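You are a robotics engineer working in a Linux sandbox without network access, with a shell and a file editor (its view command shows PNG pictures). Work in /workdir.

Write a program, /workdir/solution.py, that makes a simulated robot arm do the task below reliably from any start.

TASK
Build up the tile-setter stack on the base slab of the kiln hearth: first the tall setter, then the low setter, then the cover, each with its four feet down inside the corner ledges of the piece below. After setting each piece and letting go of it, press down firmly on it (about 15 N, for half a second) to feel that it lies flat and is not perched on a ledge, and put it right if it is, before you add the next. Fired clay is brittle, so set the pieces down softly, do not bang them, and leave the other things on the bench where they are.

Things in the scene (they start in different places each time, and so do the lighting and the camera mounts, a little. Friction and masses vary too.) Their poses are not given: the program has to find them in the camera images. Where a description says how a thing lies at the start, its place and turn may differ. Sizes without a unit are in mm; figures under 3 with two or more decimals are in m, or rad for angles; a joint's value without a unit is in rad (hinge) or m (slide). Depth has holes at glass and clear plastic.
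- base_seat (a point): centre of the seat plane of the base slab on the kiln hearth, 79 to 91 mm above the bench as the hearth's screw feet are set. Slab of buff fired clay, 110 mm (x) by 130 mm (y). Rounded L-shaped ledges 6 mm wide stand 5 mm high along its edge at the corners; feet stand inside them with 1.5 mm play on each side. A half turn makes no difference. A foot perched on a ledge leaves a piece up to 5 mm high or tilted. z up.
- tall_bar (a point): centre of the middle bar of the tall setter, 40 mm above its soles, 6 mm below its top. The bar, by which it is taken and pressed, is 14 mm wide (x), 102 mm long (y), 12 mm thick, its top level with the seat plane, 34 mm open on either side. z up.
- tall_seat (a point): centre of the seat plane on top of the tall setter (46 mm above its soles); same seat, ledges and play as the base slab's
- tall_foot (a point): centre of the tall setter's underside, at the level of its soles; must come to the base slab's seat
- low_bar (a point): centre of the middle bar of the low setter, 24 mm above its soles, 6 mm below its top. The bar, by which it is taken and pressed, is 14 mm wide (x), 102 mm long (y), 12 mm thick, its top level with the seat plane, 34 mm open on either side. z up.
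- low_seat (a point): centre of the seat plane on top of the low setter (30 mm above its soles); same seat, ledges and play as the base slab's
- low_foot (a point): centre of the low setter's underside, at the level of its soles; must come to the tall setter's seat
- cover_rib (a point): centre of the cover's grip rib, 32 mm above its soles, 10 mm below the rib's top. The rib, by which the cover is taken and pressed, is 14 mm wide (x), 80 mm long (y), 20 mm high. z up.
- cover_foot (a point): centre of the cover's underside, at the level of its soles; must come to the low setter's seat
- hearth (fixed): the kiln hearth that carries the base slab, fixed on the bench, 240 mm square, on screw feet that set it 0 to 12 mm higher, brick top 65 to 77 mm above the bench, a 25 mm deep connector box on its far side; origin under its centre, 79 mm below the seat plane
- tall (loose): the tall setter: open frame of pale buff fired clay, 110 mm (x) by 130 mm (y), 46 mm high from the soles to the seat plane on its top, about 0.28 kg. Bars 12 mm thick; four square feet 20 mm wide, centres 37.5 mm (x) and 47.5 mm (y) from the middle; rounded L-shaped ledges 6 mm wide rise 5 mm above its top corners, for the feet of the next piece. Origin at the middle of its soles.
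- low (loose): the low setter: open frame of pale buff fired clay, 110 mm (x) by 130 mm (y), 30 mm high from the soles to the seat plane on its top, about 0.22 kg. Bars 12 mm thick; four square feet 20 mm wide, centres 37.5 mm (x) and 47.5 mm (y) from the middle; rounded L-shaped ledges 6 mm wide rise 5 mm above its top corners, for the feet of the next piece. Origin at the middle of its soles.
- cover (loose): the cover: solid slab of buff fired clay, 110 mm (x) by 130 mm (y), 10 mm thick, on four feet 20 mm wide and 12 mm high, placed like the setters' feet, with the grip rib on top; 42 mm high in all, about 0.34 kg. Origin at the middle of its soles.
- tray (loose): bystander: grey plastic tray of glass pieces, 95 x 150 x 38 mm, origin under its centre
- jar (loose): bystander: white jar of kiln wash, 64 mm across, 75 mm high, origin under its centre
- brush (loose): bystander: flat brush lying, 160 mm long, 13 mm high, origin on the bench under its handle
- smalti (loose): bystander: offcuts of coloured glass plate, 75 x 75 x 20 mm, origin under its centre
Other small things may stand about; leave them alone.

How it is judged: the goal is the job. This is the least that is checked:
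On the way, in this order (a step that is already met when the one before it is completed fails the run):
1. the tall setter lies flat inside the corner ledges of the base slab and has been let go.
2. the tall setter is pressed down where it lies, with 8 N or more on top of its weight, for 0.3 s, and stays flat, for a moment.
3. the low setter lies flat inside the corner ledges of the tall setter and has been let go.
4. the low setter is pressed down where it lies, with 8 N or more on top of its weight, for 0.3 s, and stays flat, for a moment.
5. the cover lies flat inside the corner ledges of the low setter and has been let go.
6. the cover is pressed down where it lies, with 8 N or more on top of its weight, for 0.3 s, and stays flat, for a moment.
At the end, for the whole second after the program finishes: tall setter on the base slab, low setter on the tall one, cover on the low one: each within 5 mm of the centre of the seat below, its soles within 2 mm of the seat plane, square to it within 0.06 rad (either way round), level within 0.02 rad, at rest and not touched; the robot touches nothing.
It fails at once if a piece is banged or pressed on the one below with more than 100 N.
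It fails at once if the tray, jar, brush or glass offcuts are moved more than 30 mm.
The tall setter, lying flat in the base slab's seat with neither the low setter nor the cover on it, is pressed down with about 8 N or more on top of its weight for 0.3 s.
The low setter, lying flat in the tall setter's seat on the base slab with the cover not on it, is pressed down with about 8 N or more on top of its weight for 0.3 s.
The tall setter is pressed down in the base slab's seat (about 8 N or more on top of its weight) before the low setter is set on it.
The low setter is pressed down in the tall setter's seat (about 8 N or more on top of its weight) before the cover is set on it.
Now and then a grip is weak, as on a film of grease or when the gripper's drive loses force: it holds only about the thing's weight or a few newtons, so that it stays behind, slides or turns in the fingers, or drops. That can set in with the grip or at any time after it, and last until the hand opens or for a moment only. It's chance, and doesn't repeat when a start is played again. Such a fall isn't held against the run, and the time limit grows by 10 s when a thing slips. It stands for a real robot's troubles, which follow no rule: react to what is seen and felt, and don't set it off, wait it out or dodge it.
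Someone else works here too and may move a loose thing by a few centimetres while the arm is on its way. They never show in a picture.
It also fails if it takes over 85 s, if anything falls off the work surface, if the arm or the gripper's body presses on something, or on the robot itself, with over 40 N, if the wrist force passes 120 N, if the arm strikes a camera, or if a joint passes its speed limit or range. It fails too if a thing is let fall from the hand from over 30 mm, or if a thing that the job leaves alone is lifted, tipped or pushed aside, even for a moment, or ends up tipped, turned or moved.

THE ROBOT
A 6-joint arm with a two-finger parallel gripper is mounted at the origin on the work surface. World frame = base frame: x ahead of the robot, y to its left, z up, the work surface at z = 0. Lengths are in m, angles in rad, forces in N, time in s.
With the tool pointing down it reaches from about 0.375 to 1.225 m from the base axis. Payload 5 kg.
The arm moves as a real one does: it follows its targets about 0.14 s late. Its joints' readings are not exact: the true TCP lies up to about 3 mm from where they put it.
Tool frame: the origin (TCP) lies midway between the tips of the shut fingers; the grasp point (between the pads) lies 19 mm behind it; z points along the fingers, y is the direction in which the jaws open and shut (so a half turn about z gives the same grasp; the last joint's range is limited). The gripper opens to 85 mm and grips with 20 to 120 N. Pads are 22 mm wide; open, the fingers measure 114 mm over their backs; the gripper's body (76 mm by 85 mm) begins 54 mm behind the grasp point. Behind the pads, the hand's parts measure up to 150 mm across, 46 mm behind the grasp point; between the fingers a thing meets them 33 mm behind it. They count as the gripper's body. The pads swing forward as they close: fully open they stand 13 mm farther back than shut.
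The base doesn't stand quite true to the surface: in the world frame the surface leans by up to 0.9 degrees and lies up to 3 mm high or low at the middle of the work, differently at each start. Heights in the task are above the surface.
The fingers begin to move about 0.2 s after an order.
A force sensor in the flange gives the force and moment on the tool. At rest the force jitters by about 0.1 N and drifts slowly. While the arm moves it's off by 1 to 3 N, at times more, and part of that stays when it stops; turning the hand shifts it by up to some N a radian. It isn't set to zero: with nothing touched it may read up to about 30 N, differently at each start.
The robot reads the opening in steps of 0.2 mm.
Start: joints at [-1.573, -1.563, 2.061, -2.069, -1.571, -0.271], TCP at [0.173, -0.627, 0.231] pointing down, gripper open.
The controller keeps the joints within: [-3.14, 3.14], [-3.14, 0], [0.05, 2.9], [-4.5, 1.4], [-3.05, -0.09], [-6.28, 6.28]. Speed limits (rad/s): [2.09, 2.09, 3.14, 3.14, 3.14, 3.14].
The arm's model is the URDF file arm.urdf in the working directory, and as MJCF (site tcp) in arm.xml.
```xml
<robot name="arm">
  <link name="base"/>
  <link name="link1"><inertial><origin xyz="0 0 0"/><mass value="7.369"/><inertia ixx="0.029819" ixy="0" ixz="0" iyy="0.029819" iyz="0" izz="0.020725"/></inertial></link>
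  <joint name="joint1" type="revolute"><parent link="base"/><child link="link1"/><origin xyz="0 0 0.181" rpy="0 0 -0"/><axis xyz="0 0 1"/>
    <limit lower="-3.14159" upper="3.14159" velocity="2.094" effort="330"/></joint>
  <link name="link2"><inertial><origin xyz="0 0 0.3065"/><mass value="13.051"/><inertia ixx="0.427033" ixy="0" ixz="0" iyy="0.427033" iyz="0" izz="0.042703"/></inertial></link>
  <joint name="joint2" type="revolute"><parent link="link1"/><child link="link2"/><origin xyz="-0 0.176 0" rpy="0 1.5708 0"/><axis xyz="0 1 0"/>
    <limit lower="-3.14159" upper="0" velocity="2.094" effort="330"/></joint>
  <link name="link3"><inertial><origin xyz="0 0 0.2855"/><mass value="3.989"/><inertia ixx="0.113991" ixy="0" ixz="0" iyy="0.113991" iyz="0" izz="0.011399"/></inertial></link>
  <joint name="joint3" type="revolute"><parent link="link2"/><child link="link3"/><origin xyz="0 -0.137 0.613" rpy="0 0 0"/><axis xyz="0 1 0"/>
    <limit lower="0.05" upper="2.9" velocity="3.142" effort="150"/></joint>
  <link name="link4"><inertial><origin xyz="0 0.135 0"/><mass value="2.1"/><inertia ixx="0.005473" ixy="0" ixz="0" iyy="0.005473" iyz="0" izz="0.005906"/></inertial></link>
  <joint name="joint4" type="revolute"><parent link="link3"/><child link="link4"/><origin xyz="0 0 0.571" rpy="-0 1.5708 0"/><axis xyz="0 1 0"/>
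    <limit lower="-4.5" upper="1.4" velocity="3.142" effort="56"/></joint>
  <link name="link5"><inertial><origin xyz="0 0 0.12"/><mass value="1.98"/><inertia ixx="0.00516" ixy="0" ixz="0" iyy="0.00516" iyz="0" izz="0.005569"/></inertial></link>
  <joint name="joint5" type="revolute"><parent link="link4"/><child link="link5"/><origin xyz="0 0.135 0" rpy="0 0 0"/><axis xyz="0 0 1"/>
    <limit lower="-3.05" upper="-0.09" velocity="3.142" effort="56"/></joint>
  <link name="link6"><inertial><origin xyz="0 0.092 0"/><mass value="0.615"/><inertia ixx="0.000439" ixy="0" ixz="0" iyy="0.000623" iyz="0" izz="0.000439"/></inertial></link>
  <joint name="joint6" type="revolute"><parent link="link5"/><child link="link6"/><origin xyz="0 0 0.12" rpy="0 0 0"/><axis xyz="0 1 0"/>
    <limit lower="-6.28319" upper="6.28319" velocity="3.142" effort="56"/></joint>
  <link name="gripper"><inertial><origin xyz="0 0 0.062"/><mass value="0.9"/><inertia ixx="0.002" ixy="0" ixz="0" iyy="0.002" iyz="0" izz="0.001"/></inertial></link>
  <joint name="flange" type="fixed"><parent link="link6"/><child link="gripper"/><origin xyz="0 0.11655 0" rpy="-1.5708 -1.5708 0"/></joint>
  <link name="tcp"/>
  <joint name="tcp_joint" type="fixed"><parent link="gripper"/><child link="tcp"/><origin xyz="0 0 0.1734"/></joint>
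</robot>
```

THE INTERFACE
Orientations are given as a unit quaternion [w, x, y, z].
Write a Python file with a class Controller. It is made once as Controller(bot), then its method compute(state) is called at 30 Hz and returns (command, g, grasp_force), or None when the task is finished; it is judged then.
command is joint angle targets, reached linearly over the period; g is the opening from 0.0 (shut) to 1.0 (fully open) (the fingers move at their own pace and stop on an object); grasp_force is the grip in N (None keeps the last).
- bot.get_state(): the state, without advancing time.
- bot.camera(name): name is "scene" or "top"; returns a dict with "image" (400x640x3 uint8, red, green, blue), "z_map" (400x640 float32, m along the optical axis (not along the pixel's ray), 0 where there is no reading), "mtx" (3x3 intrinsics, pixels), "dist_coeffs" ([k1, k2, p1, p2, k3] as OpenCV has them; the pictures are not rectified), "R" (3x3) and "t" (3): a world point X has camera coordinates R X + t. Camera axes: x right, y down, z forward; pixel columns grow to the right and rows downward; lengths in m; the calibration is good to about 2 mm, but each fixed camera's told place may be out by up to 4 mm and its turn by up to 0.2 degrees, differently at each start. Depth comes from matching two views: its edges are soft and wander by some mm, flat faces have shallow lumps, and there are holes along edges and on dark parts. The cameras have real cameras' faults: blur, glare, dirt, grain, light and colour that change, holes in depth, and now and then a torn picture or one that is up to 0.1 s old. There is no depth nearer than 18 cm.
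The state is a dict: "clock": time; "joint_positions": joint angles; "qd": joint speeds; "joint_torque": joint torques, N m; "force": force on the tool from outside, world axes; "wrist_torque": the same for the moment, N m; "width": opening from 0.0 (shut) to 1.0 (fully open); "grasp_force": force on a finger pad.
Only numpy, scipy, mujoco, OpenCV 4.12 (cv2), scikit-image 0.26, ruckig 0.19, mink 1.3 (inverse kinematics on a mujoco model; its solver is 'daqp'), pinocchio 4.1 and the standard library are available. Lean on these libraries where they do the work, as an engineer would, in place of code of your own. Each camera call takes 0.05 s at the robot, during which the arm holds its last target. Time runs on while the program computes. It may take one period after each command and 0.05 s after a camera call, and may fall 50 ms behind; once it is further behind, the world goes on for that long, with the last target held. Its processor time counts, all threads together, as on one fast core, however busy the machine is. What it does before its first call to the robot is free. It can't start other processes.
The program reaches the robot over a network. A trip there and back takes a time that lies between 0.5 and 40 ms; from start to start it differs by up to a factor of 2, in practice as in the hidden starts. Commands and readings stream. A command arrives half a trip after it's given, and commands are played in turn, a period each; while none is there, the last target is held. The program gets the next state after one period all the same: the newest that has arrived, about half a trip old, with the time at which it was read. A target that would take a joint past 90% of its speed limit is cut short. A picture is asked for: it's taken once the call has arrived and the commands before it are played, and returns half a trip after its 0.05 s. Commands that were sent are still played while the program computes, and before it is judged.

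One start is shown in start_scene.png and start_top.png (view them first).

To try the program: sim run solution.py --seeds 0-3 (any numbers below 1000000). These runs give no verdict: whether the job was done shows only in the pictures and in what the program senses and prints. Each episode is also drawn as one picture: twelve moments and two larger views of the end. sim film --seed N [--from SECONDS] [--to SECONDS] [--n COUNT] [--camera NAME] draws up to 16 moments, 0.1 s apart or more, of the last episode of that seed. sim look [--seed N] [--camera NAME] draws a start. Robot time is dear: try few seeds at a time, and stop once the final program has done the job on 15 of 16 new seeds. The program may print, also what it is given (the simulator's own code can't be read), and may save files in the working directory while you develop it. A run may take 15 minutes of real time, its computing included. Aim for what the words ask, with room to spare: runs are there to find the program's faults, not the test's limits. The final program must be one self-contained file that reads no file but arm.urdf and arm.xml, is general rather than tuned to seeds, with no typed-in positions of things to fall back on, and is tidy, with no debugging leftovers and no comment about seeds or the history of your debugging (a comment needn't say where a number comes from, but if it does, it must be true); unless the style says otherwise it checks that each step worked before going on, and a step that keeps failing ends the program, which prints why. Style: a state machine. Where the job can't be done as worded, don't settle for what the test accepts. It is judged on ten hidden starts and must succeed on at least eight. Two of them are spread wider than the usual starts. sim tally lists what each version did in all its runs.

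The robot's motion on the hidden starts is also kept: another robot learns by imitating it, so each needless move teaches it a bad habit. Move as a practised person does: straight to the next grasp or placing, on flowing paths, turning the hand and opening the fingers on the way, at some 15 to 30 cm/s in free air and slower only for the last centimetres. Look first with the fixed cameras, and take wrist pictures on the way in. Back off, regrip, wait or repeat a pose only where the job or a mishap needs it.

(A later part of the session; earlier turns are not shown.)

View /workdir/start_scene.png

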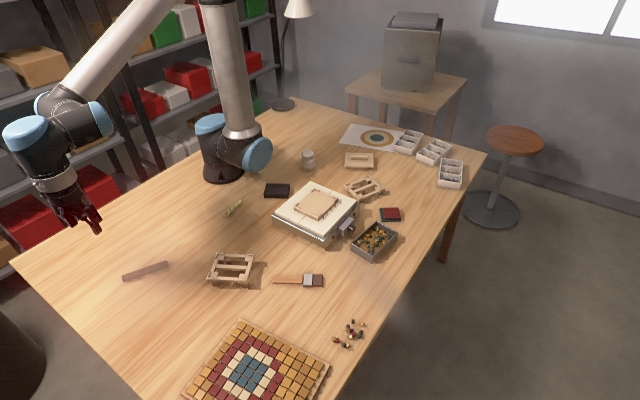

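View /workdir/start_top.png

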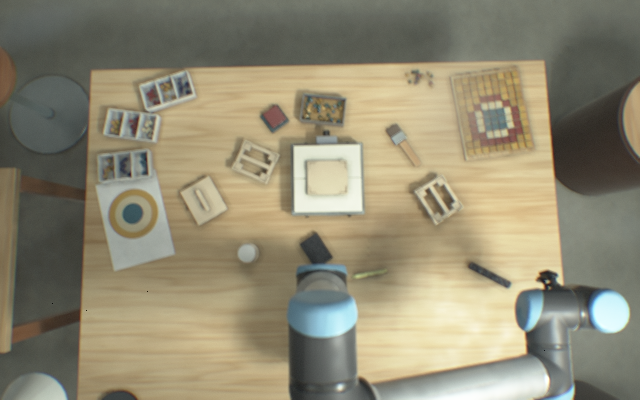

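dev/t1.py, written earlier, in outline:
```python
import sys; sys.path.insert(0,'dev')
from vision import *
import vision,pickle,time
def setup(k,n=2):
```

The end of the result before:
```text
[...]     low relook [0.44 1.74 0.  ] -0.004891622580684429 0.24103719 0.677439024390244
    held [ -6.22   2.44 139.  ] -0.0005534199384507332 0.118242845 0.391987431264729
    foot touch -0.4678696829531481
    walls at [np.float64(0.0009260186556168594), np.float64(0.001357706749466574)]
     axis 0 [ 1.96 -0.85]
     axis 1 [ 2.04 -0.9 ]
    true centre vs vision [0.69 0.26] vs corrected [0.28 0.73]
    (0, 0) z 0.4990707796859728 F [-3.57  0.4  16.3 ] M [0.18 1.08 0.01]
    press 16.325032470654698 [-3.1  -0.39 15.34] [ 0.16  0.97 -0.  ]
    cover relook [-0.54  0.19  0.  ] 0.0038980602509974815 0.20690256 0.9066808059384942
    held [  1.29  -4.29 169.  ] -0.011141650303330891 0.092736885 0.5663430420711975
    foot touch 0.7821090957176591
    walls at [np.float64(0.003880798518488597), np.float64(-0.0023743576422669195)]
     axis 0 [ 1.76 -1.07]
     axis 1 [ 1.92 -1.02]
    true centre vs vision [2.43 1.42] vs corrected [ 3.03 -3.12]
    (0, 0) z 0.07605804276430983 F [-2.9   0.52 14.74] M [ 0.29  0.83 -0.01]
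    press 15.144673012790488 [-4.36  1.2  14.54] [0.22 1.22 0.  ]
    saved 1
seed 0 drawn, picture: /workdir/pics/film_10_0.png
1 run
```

```bash
cd /workdir; python dev/plot.py data/exp1.pkl 11.5 34; cp pics/a.png pics/b.png; python dev/plot.py data/exp1.pkl 40 54
```

View /workdir/pics/b.png

View /workdir/pics/a.png

View /workdir/pics/film_10_0.png

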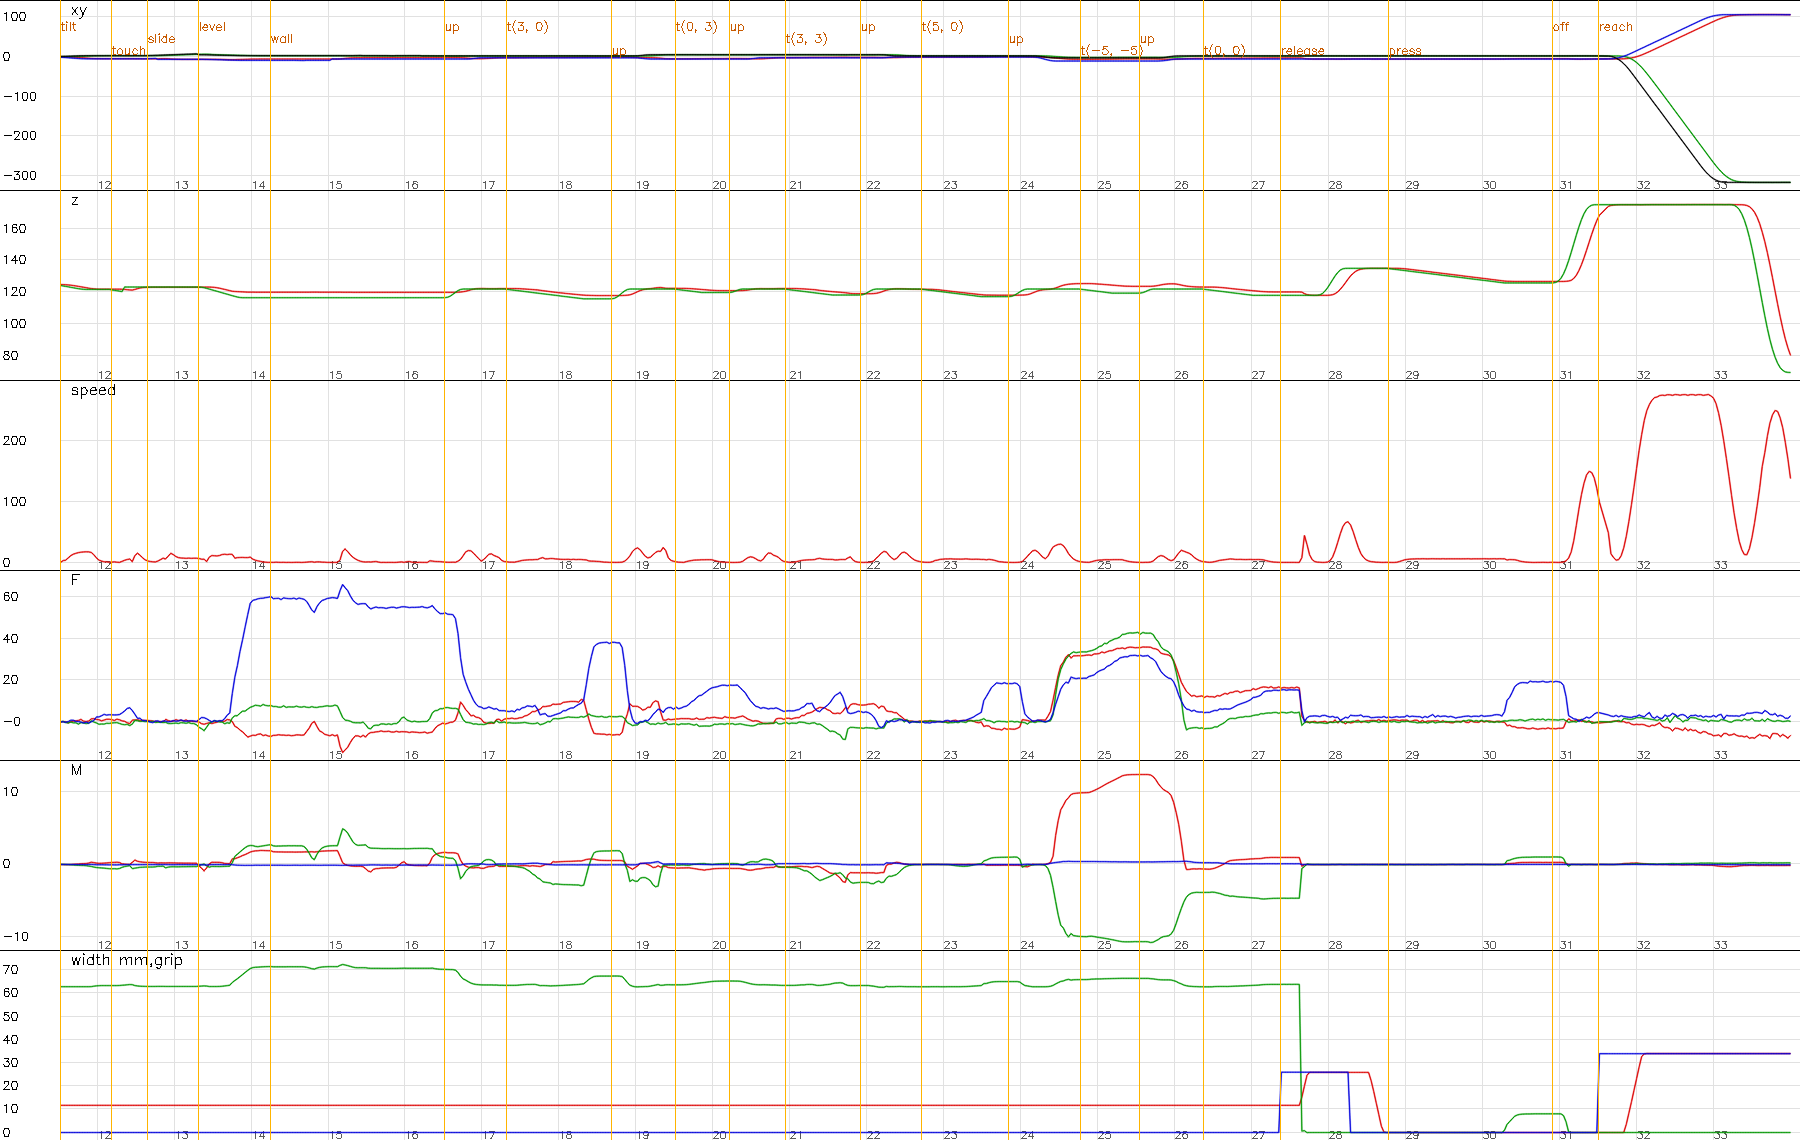

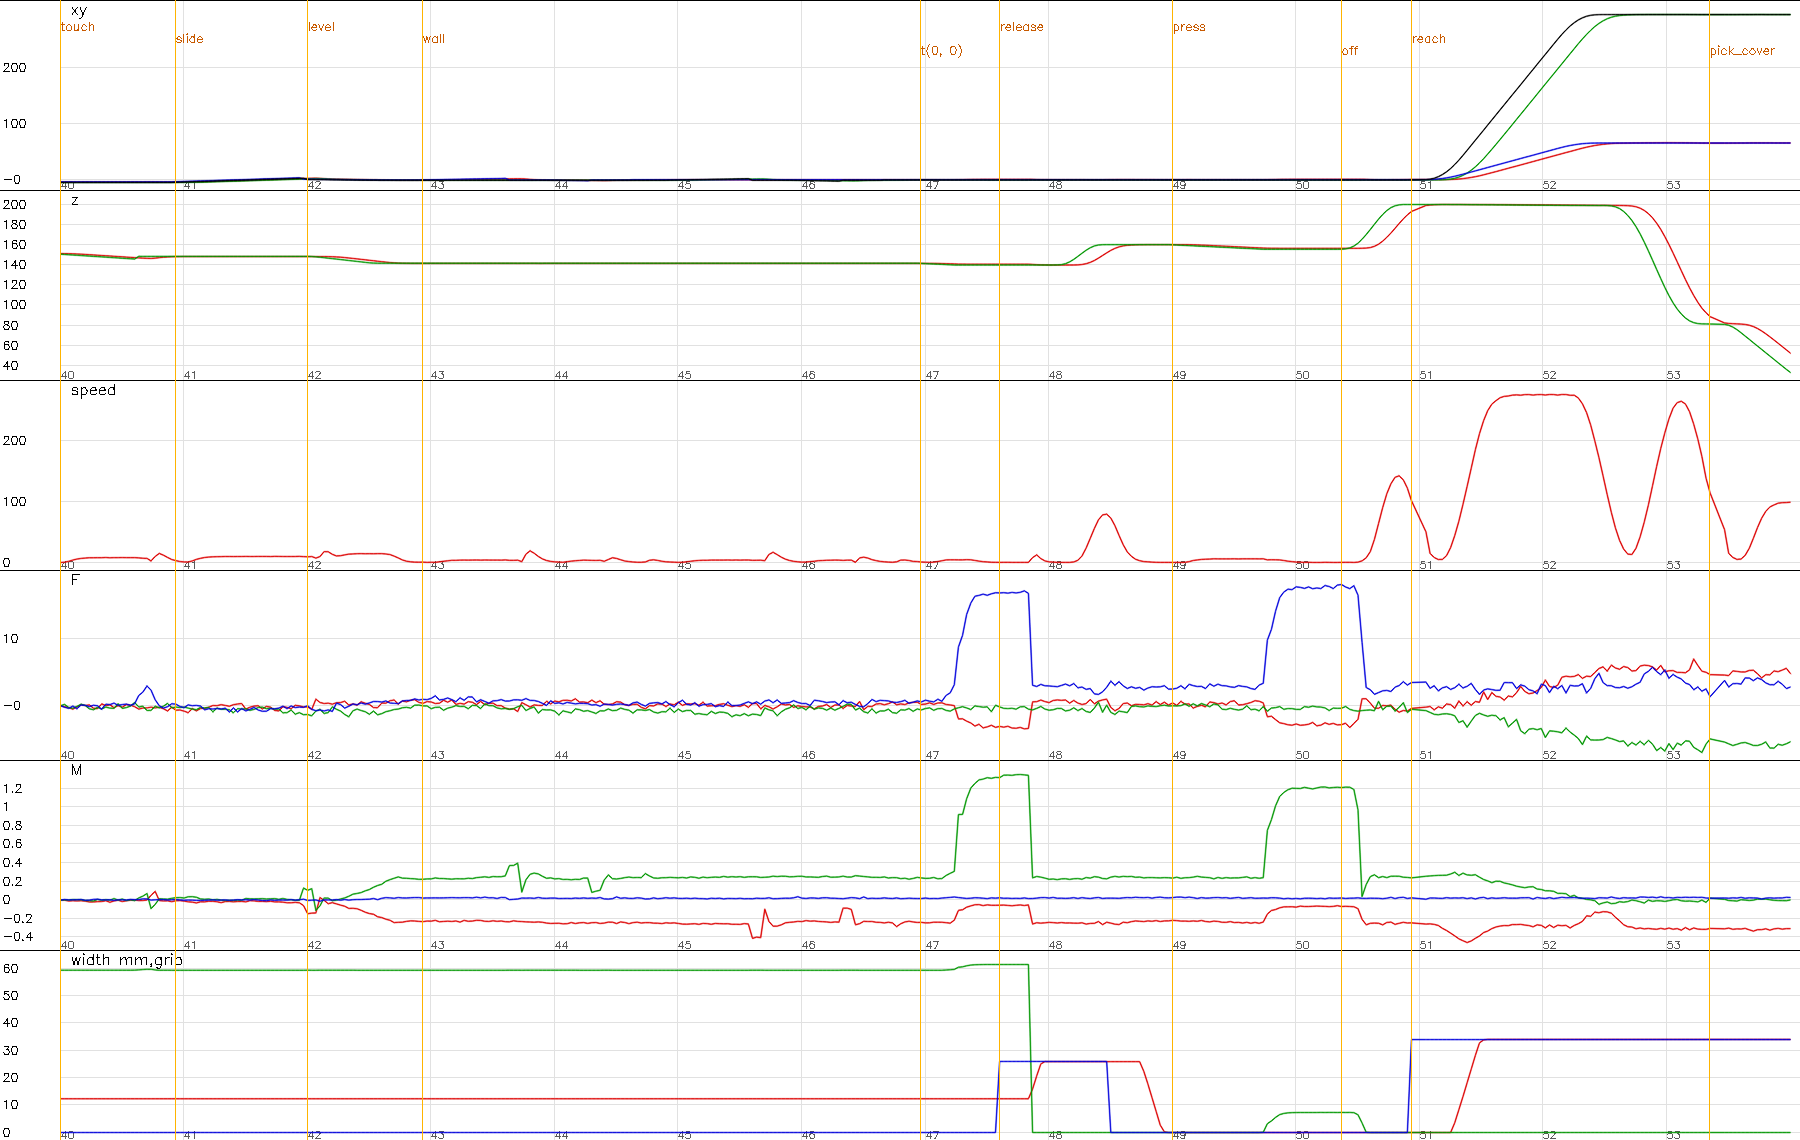

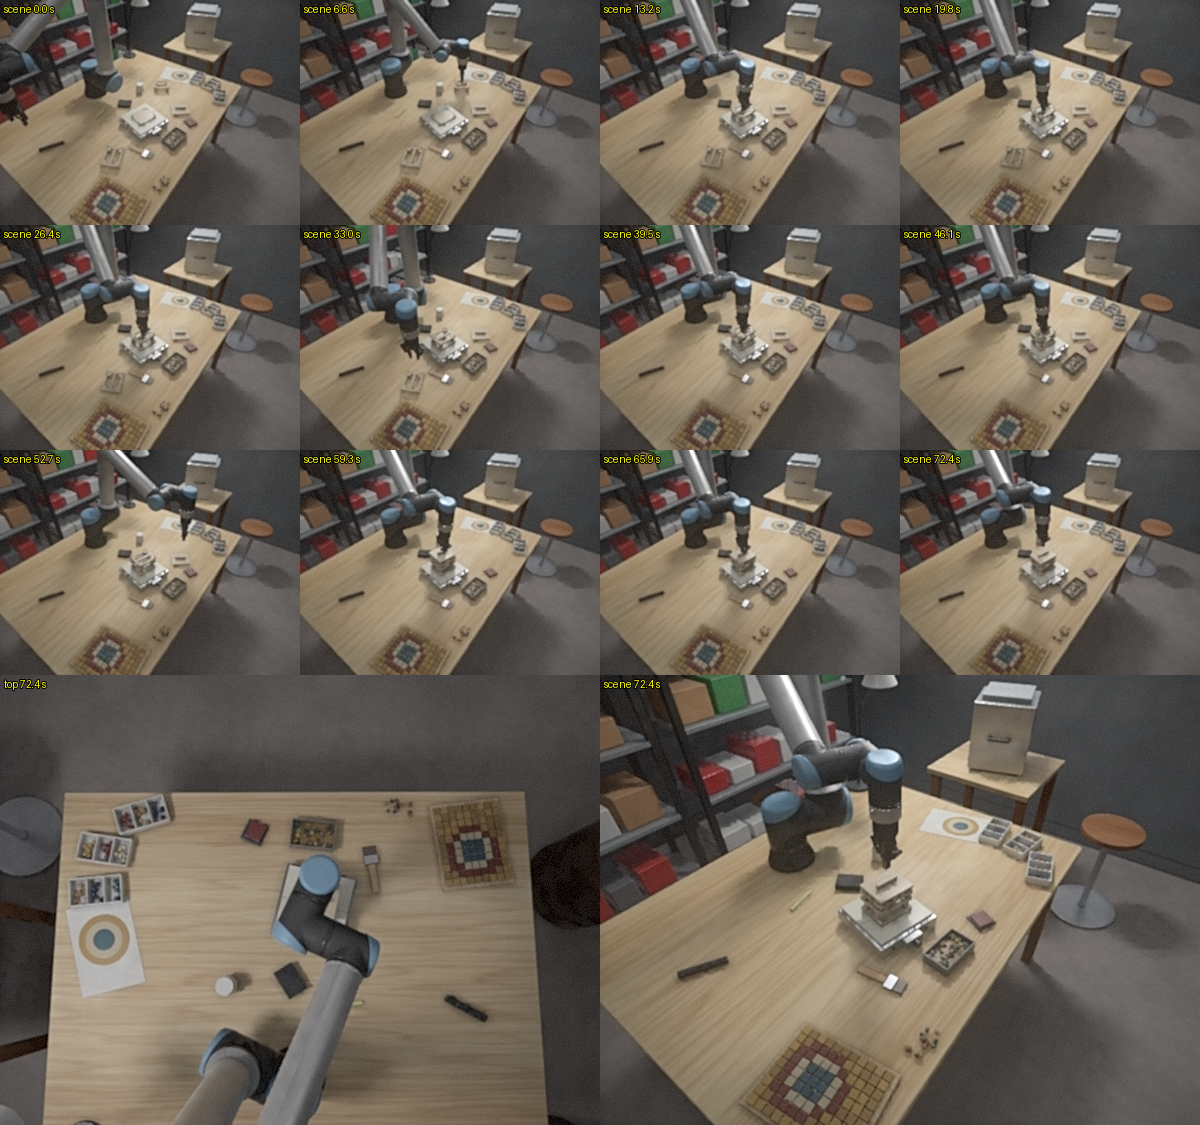

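```bash
cd /workdir; python dev/plot.py data/exp1.pkl 5.8 14.5; cat > dev/t4.py <<'E'
import sys; sys.path.insert(0,'dev')
from t1 import *
class Bot:
    def __init__(s,fr): s.fr=fr; s.n={'top':0,'scene':0}
    def camera(s,c): s.n[c]+=1; return s.fr[c][s.n[c]-1]
if __name__=='__main__':
  log,shots,info=pickle.load(open(sys.argv[1],'rb'))
  sc=Scene(Bot(info['survey'])); print([c.plane*1e3 for c in sc.cameras.values()])
  ims=[]
  for tag,at,sh in shots:
        v=View(sc.cameras['scene'],[sh['scene']])
        u,w=v.camera.project(at[:3]-[0,0,.02]).astype(int)
        ims.append(cv2.resize(sh['scene']['image'][w-35:w+35,u-35:u+35,::-1],None,fx=5,fy=5,interpolation=cv2.INTER_CUBIC))
  cv2.imwrite('pics/b.png',np.vstack([np.hstack(ims[i:i+5]) for i in (0,5,10)]))
E
python dev/t4.py data/exp1.pkl
```

View /workdir/pics/a.png

View /workdir/pics/b.png

```text
[array([-0.6,  9.3,  1. ]), array([-3.1, 10.3,  7.3])]
```

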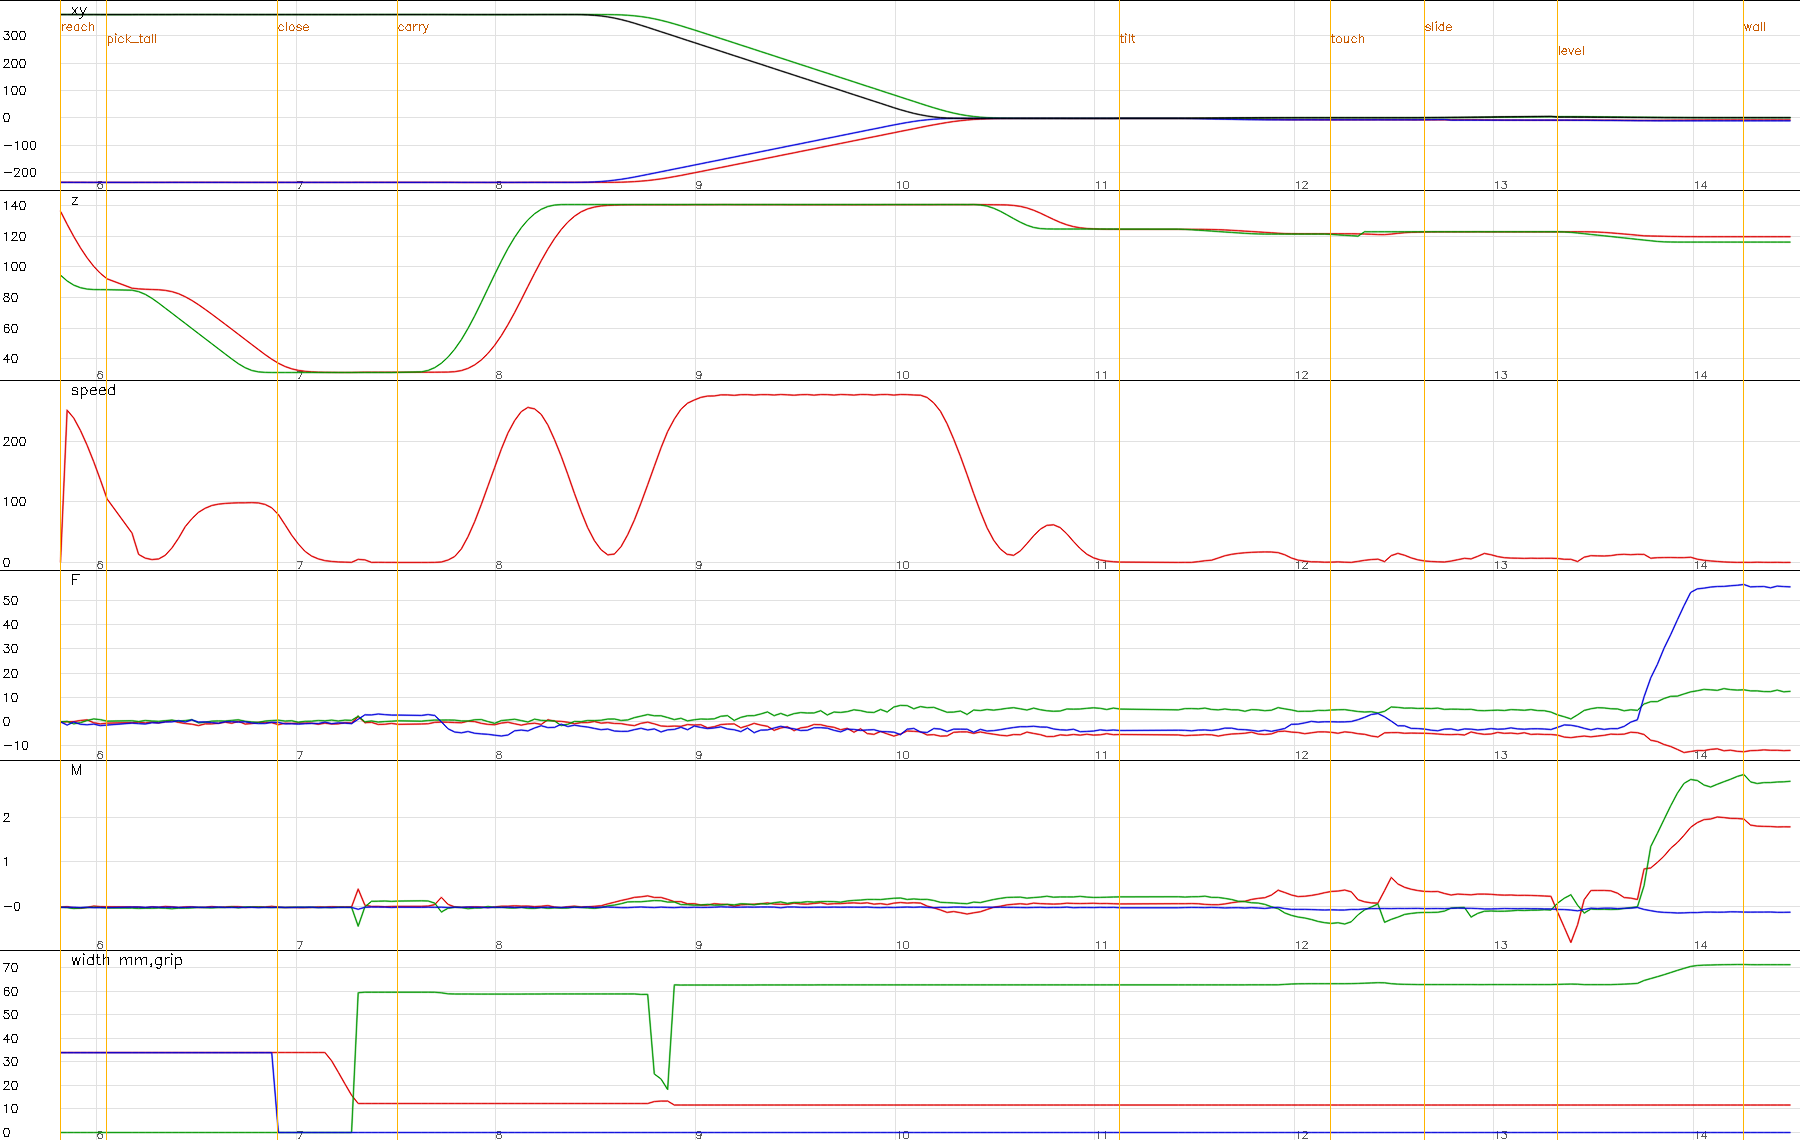

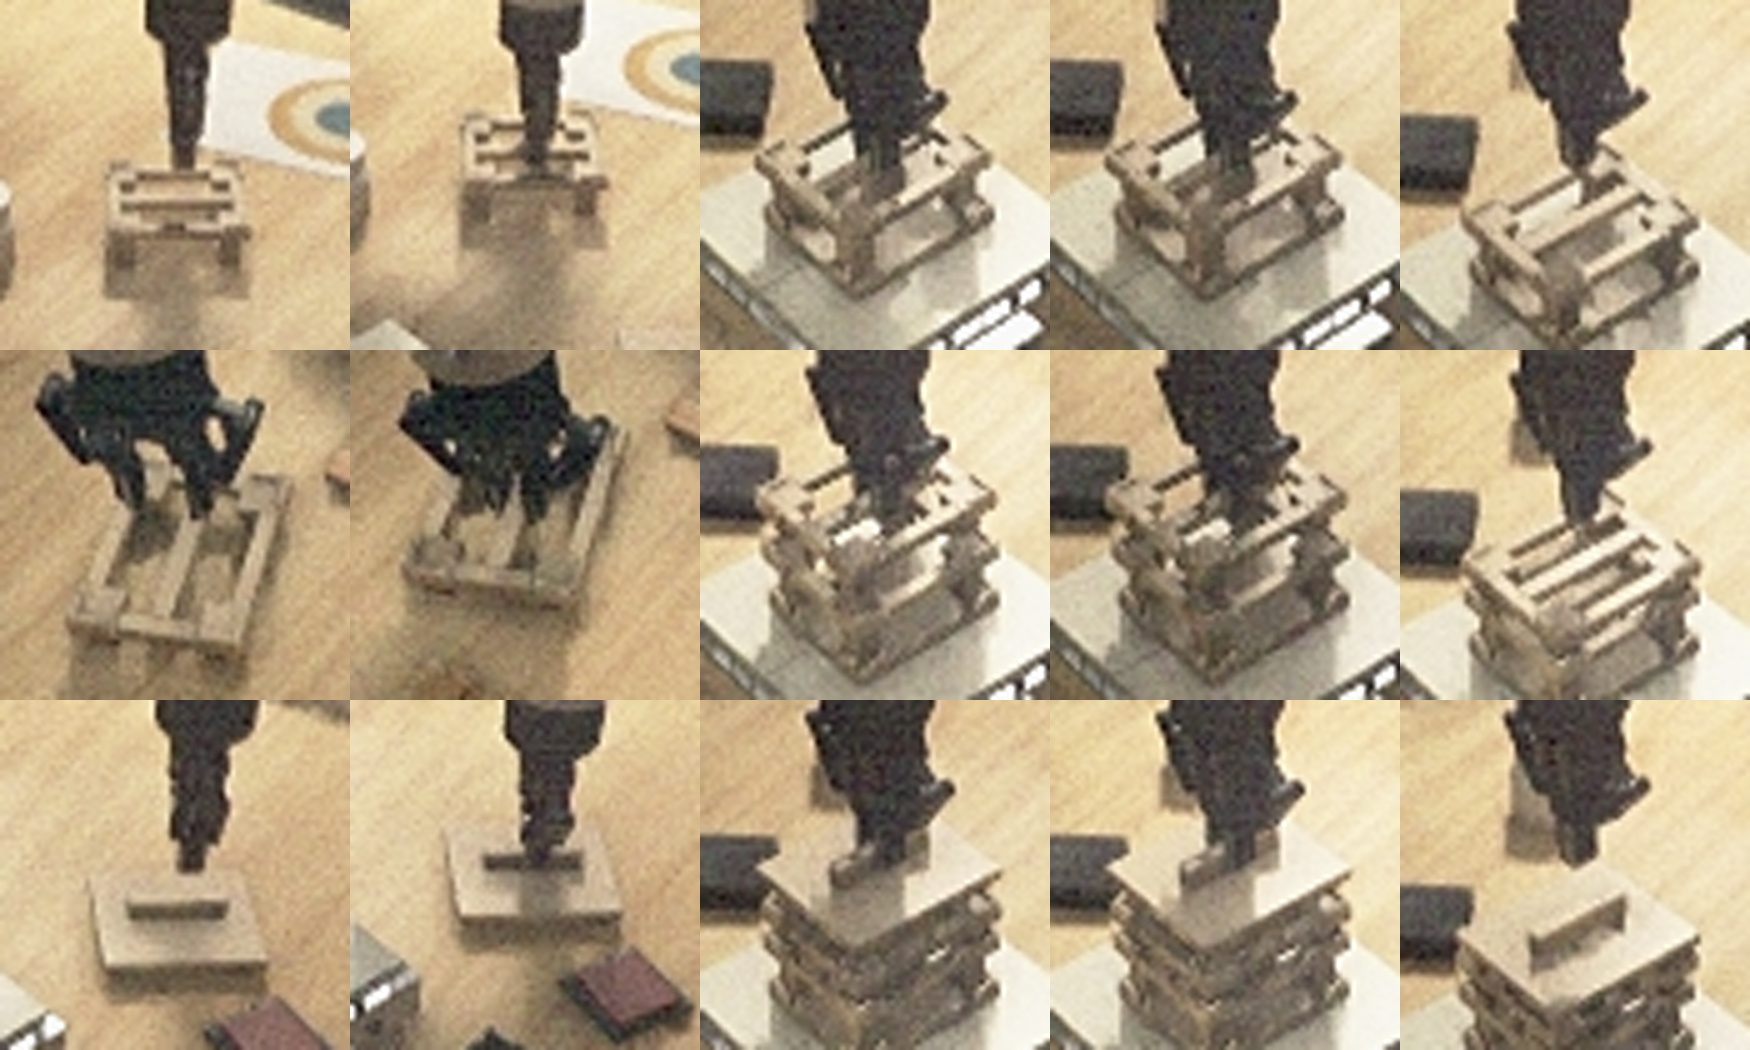

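```bash
cd /workdir; cat > dev/t5.py <<'E'
import sys; sys.path.insert(0,'dev')
from t4 import *
np.set_printoptions(precision=2)
log,shots,info=pickle.load(open('data/exp1.pkl','rb'))
sc=Scene(Bot(info['survey'])); H=sc.hearth
for a,b in ((40.5,42.3),(43.5,43.9)):
  L=[l for l in log if a<l['clock']<b]
  for l in L:
    if l['tag']!='slide' or l['clock']>41.8 or l['clock']<41.1: print('%.2f'%l['clock'],l['tag'],(l['at'][:3]-H.p)@H.R*1e3,(l['goal'][:3]-H.p)@H.R*1e3,(l['force']-L[0]['force'])@H.R,(l['wrist_torque']-L[0]['wrist_torque'])@H.R/.31)
others={'hearth':H}; seat=H.p[2]+.079
for tag,at,sh in shots:
    v=View(sc.cameras['scene'],[sh['scene']]); hand=Pose.level(at[:3],at[3])
    if tag.startswith('held'):
        n=tag[5:]; p0=Pose.level(at[:3]-[0,0,TOP[n]-.014],H.yaw)
        q,m,s=refine([v],n,p0,dict(others,hand=hand),FREE,8)
        print(tag,'rel hand',(q.p-p0.p)@H.R*1e3,'rot',Rotation.from_matrix(H.R.T@q.R).as_rotvec()*100,'rel seat',(q.p-H.p)[:2]@H.R[:2,:2]*1e3,'true',(at-info['truth'][n])[:2]@H.R[:2,:2]*1e3,m,s)
    if tag.startswith('set'):
        n=tag[4:]; p0=Pose.level([*H.p[:2],seat],H.yaw)
        q,m,s=refine([v],n,p0,dict(others,hand=hand),FREE,8); print(tag,(q.p-p0.p)@H.R*1e3,Rotation.from_matrix(H.R.T@q.R).as_rotvec()*100,m,s)
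        others[n]=p0; seat+=TOP[n]
E
python dev/t5.py
```

```text
40.53 touch [ -3.36  -4.28 148.11] [ -3.19  -4.31 146.72] [0. 0. 0.] [0. 0. 0.]
40.57 touch [ -3.36  -4.27 147.84] [ -3.19  -4.31 146.46] [-0.09  0.22 -0.17] [0.02 0.03 0.02]
40.60 touch [ -3.36  -4.27 147.57] [ -3.19  -4.31 146.19] [-0.32  0.75  0.05] [ 0.03 -0.    0.01]
40.63 touch [ -3.35  -4.28 147.32] [ -3.19  -4.31 148.82] [-0.67  0.09  1.3 ] [0.01 0.09 0.01]
40.67 touch [ -3.31  -4.28 147.09] [ -3.19  -4.31 148.82] [-0.52  0.2   1.79] [0.01 0.15 0.04]
40.70 touch [ -3.26  -4.3  146.87] [ -3.19  -4.31 148.82] [-0.5  -0.44  2.72] [0.03 0.24 0.04]
40.73 touch [ -3.26  -4.3  146.79] [ -3.19  -4.31 148.82] [-0.39 -0.4   2.07] [ 0.19 -0.28 -0.  ]
40.77 touch [ -3.33  -4.28 147.11] [ -3.19  -4.31 148.82] [-0.5   0.18  0.66] [ 0.32 -0.13  0.01]
40.80 touch [ -3.33  -4.28 147.61] [ -3.19  -4.31 148.82] [-0.4  -0.04 -0.25] [0.01 0.06 0.01]
40.83 touch [ -3.33  -4.28 148.01] [ -3.19  -4.31 148.82] [-0.63  0.2  -0.58] [-0.01  0.05  0.01]
40.87 touch [ -3.32  -4.28 148.29] [ -3.19  -4.31 148.82] [-0.95  0.63 -0.38] [-0.    0.05  0.  ]
40.90 touch [ -3.31  -4.28 148.45] [ -3.19  -4.31 148.82] [-0.4  -0.04  0.05] [-0.03  0.08  0.01]
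40.93 slide [ -3.3   -4.28 148.55] [ -2.96  -4.07 148.82] [-0.83  0.07  0.01] [-0.    0.1   0.01]
40.97 slide [ -3.33  -4.28 148.6 ] [ -2.73  -3.84 148.82] [-0.82 -0.   -0.35] [0.  0.1 0. ]
41.00 slide [ -3.34  -4.27 148.62] [ -2.49  -3.61 148.82] [-0.98  0.07 -0.52] [-0.01  0.09 -0.01]
41.03 slide [ -3.34  -4.25 148.63] [ -2.26  -3.37 148.82] [-1.21 -0.08 -0.12] [-0.04  0.13 -0.  ]
41.07 slide [ -3.28  -4.19 148.63] [ -2.03  -3.14 148.82] [-0.6  -0.23 -0.23] [-0.05  0.13 -0.  ]
41.83 slide [  1.81   0.89 148.64] [  3.34   2.23 148.82] [-0.42 -0.76 -0.65] [-0.07  0.04 -0.  ]
41.87 slide [  2.04   1.13 148.64] [  3.57   2.46 148.82] [-0.61 -0.39 -0.28] [-0.07  0.03  0.01]
41.90 slide [  2.27   1.36 148.64] [  3.81   2.69 148.82] [-0.12 -0.98 -0.51] [-0.06  0.01 -0.  ]
41.93 slide [  2.51   1.59 148.65] [  4.04   2.93 148.82] [-0.2  -0.77 -0.43] [-0.07  0.01  0.01]
41.97 slide [  2.73   1.82 148.64] [  1.53   3.16 148.82] [-0.36 -1.07 -0.47] [-0.16  0.43  0.03]
42.00 level [  2.94   2.05 148.63] [  1.53   0.85 148.81] [-0.35 -1.04 -0.24] [-0.45  0.35 -0.01]
42.03 level [  3.18   2.28 148.63] [  1.51   0.83 148.69] [-0.73 -1.22 -0.77] [-0.43  0.41 -0.01]
42.07 level [  3.28   2.5  148.64] [  1.45   0.78 148.41] [ 0.8  -0.51 -0.98] [-0.42 -0.34  0.  ]
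42.10 level [  2.96   2.49 148.67] [  1.36   0.71 147.98] [ 0.31 -0.29 -0.87] [ 0.11 -0.18 -0.04]
42.13 level [  2.43   2.2  148.65] [  1.27   0.63 147.52] [ 0.16 -0.87 -1.01] [0.02 0.08 0.  ]
42.17 level [  2.02   1.78 148.59] [  1.17   0.55 147.06] [ 0.21 -0.76 -0.87] [-0.1   0.08  0.  ]
42.20 level [  1.76   1.44 148.48] [  1.07   0.47 146.59] [ 0.07  0.1  -1.09] [-0.07 -0.01 -0.  ]
42.23 level [  1.6    1.18 148.29] [  0.98   0.39 146.12] [ 0.27 -0.26  0.15] [-0.11  0.01  0.01]
42.27 level [  1.46   0.99 148.  ] [  0.88   0.31 145.66] [ 0.31 -0.52 -0.06] [-0.15  0.05 -0.01]
43.53 wall [  1.71  -0.28 141.85] [  2.67  -0.31 142.03] [0. 0. 0.] [0. 0. 0.]
43.57 wall [  1.84  -0.27 141.85] [  2.8   -0.31 142.03] [-0.02 -0.14  0.15] [0.01 0.   0.04]
43.60 wall [  1.98  -0.28 141.85] [  2.94  -0.31 142.03] [-0.37 -0.1  -0.07] [-0.01  0.03  0.03]
43.63 wall [  2.1   -0.28 141.84] [  0.14  -0.31 142.03] [-0.53 -0.21 -0.06] [-0.02  0.39 -0.04]
43.67 wall [  2.22  -0.28 141.83] [  0.14  -0.31 142.03] [-0.48 -0.13  0.11] [ 0.02  0.39 -0.03]
43.70 wall [  2.34  -0.27 141.82] [  0.14  -0.31 142.03] [-0.88  0.17  0.12] [-0.    0.47 -0.02]
43.73 wall [  2.33  -0.31 141.83] [  0.14  -0.31 142.03] [0.44 0.37 0.06] [-0.01 -0.53  0.01]
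43.77 wall [  1.87  -0.37 141.87] [  0.14  -0.31 142.03] [ 0.12 -0.39  0.29] [-0.02 -0.11  0.01]
43.80 wall [  1.24  -0.33 141.86] [  0.14  -0.31 142.03] [-0.21 -0.09  0.03] [-0.02  0.09  0.01]
43.83 wall [  0.73  -0.3  141.84] [  0.14  -0.31 142.03] [0.1  0.13 0.02] [-0.03  0.13  0.  ]
43.87 wall [  0.4   -0.28 141.82] [  0.14  -0.31 142.03] [ 0.03 -0.77 -0.13] [-0.02  0.1   0.03]
held_tall rel hand [-0.9  -2.27 -8.54] rot [-0.99 -3.6   2.8 ] rel seat [-0.9  -2.27] true [ 5.81 -1.97] 0.1584241 0.5726109857035365
held_tall rel hand [ -1.84  -3.52 -10.38] rot [-1.22 -2.9   1.1 ] rel seat [-1.84 -3.52] true [ 5.81 -1.97] 0.11228036 0.5577358490566038
set_tall [-0.43 -3.   -2.53] [-2.7  -4.63  0.63] 0.15435821 0.7574827321565618
held_low rel hand [-2.35  3.3  -5.04] rot [-0.53 -5.26 -2.58] rel seat [-8.15  5.27] true [-6.5   1.71] 0.085824504 0.39186991869918697
held_low rel hand [-0.13 -1.15 -2.09] rot [-3.15 -4.39  1.84] rel seat [-5.94  0.82] true [-6.5   1.71] 0.117859766 0.42625607779578606
set_low [ 0.4  -0.41 -2.52] [-3.62 -2.18  0.87] 0.13281621 0.7140536149471974
held_cover rel hand [-2.36 -3.14 -4.24] rot [-5.94 -1.75  1.81] rel seat [-1.67 -2.88] true [-1.74 -1.17] 0.06607832 0.5750209555741828
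held_cover rel hand [-1.92 -0.25 -3.66] rot [-1.51  1.85  0.68] rel seat [-1.23  0.01] true [-1.74 -1.17] 0.06559374 0.5732793522267207
set_cover [ 2.42 -0.22 -2.42] [-2.75  1.86  0.92] 0.083193354 0.8057377049180328
```

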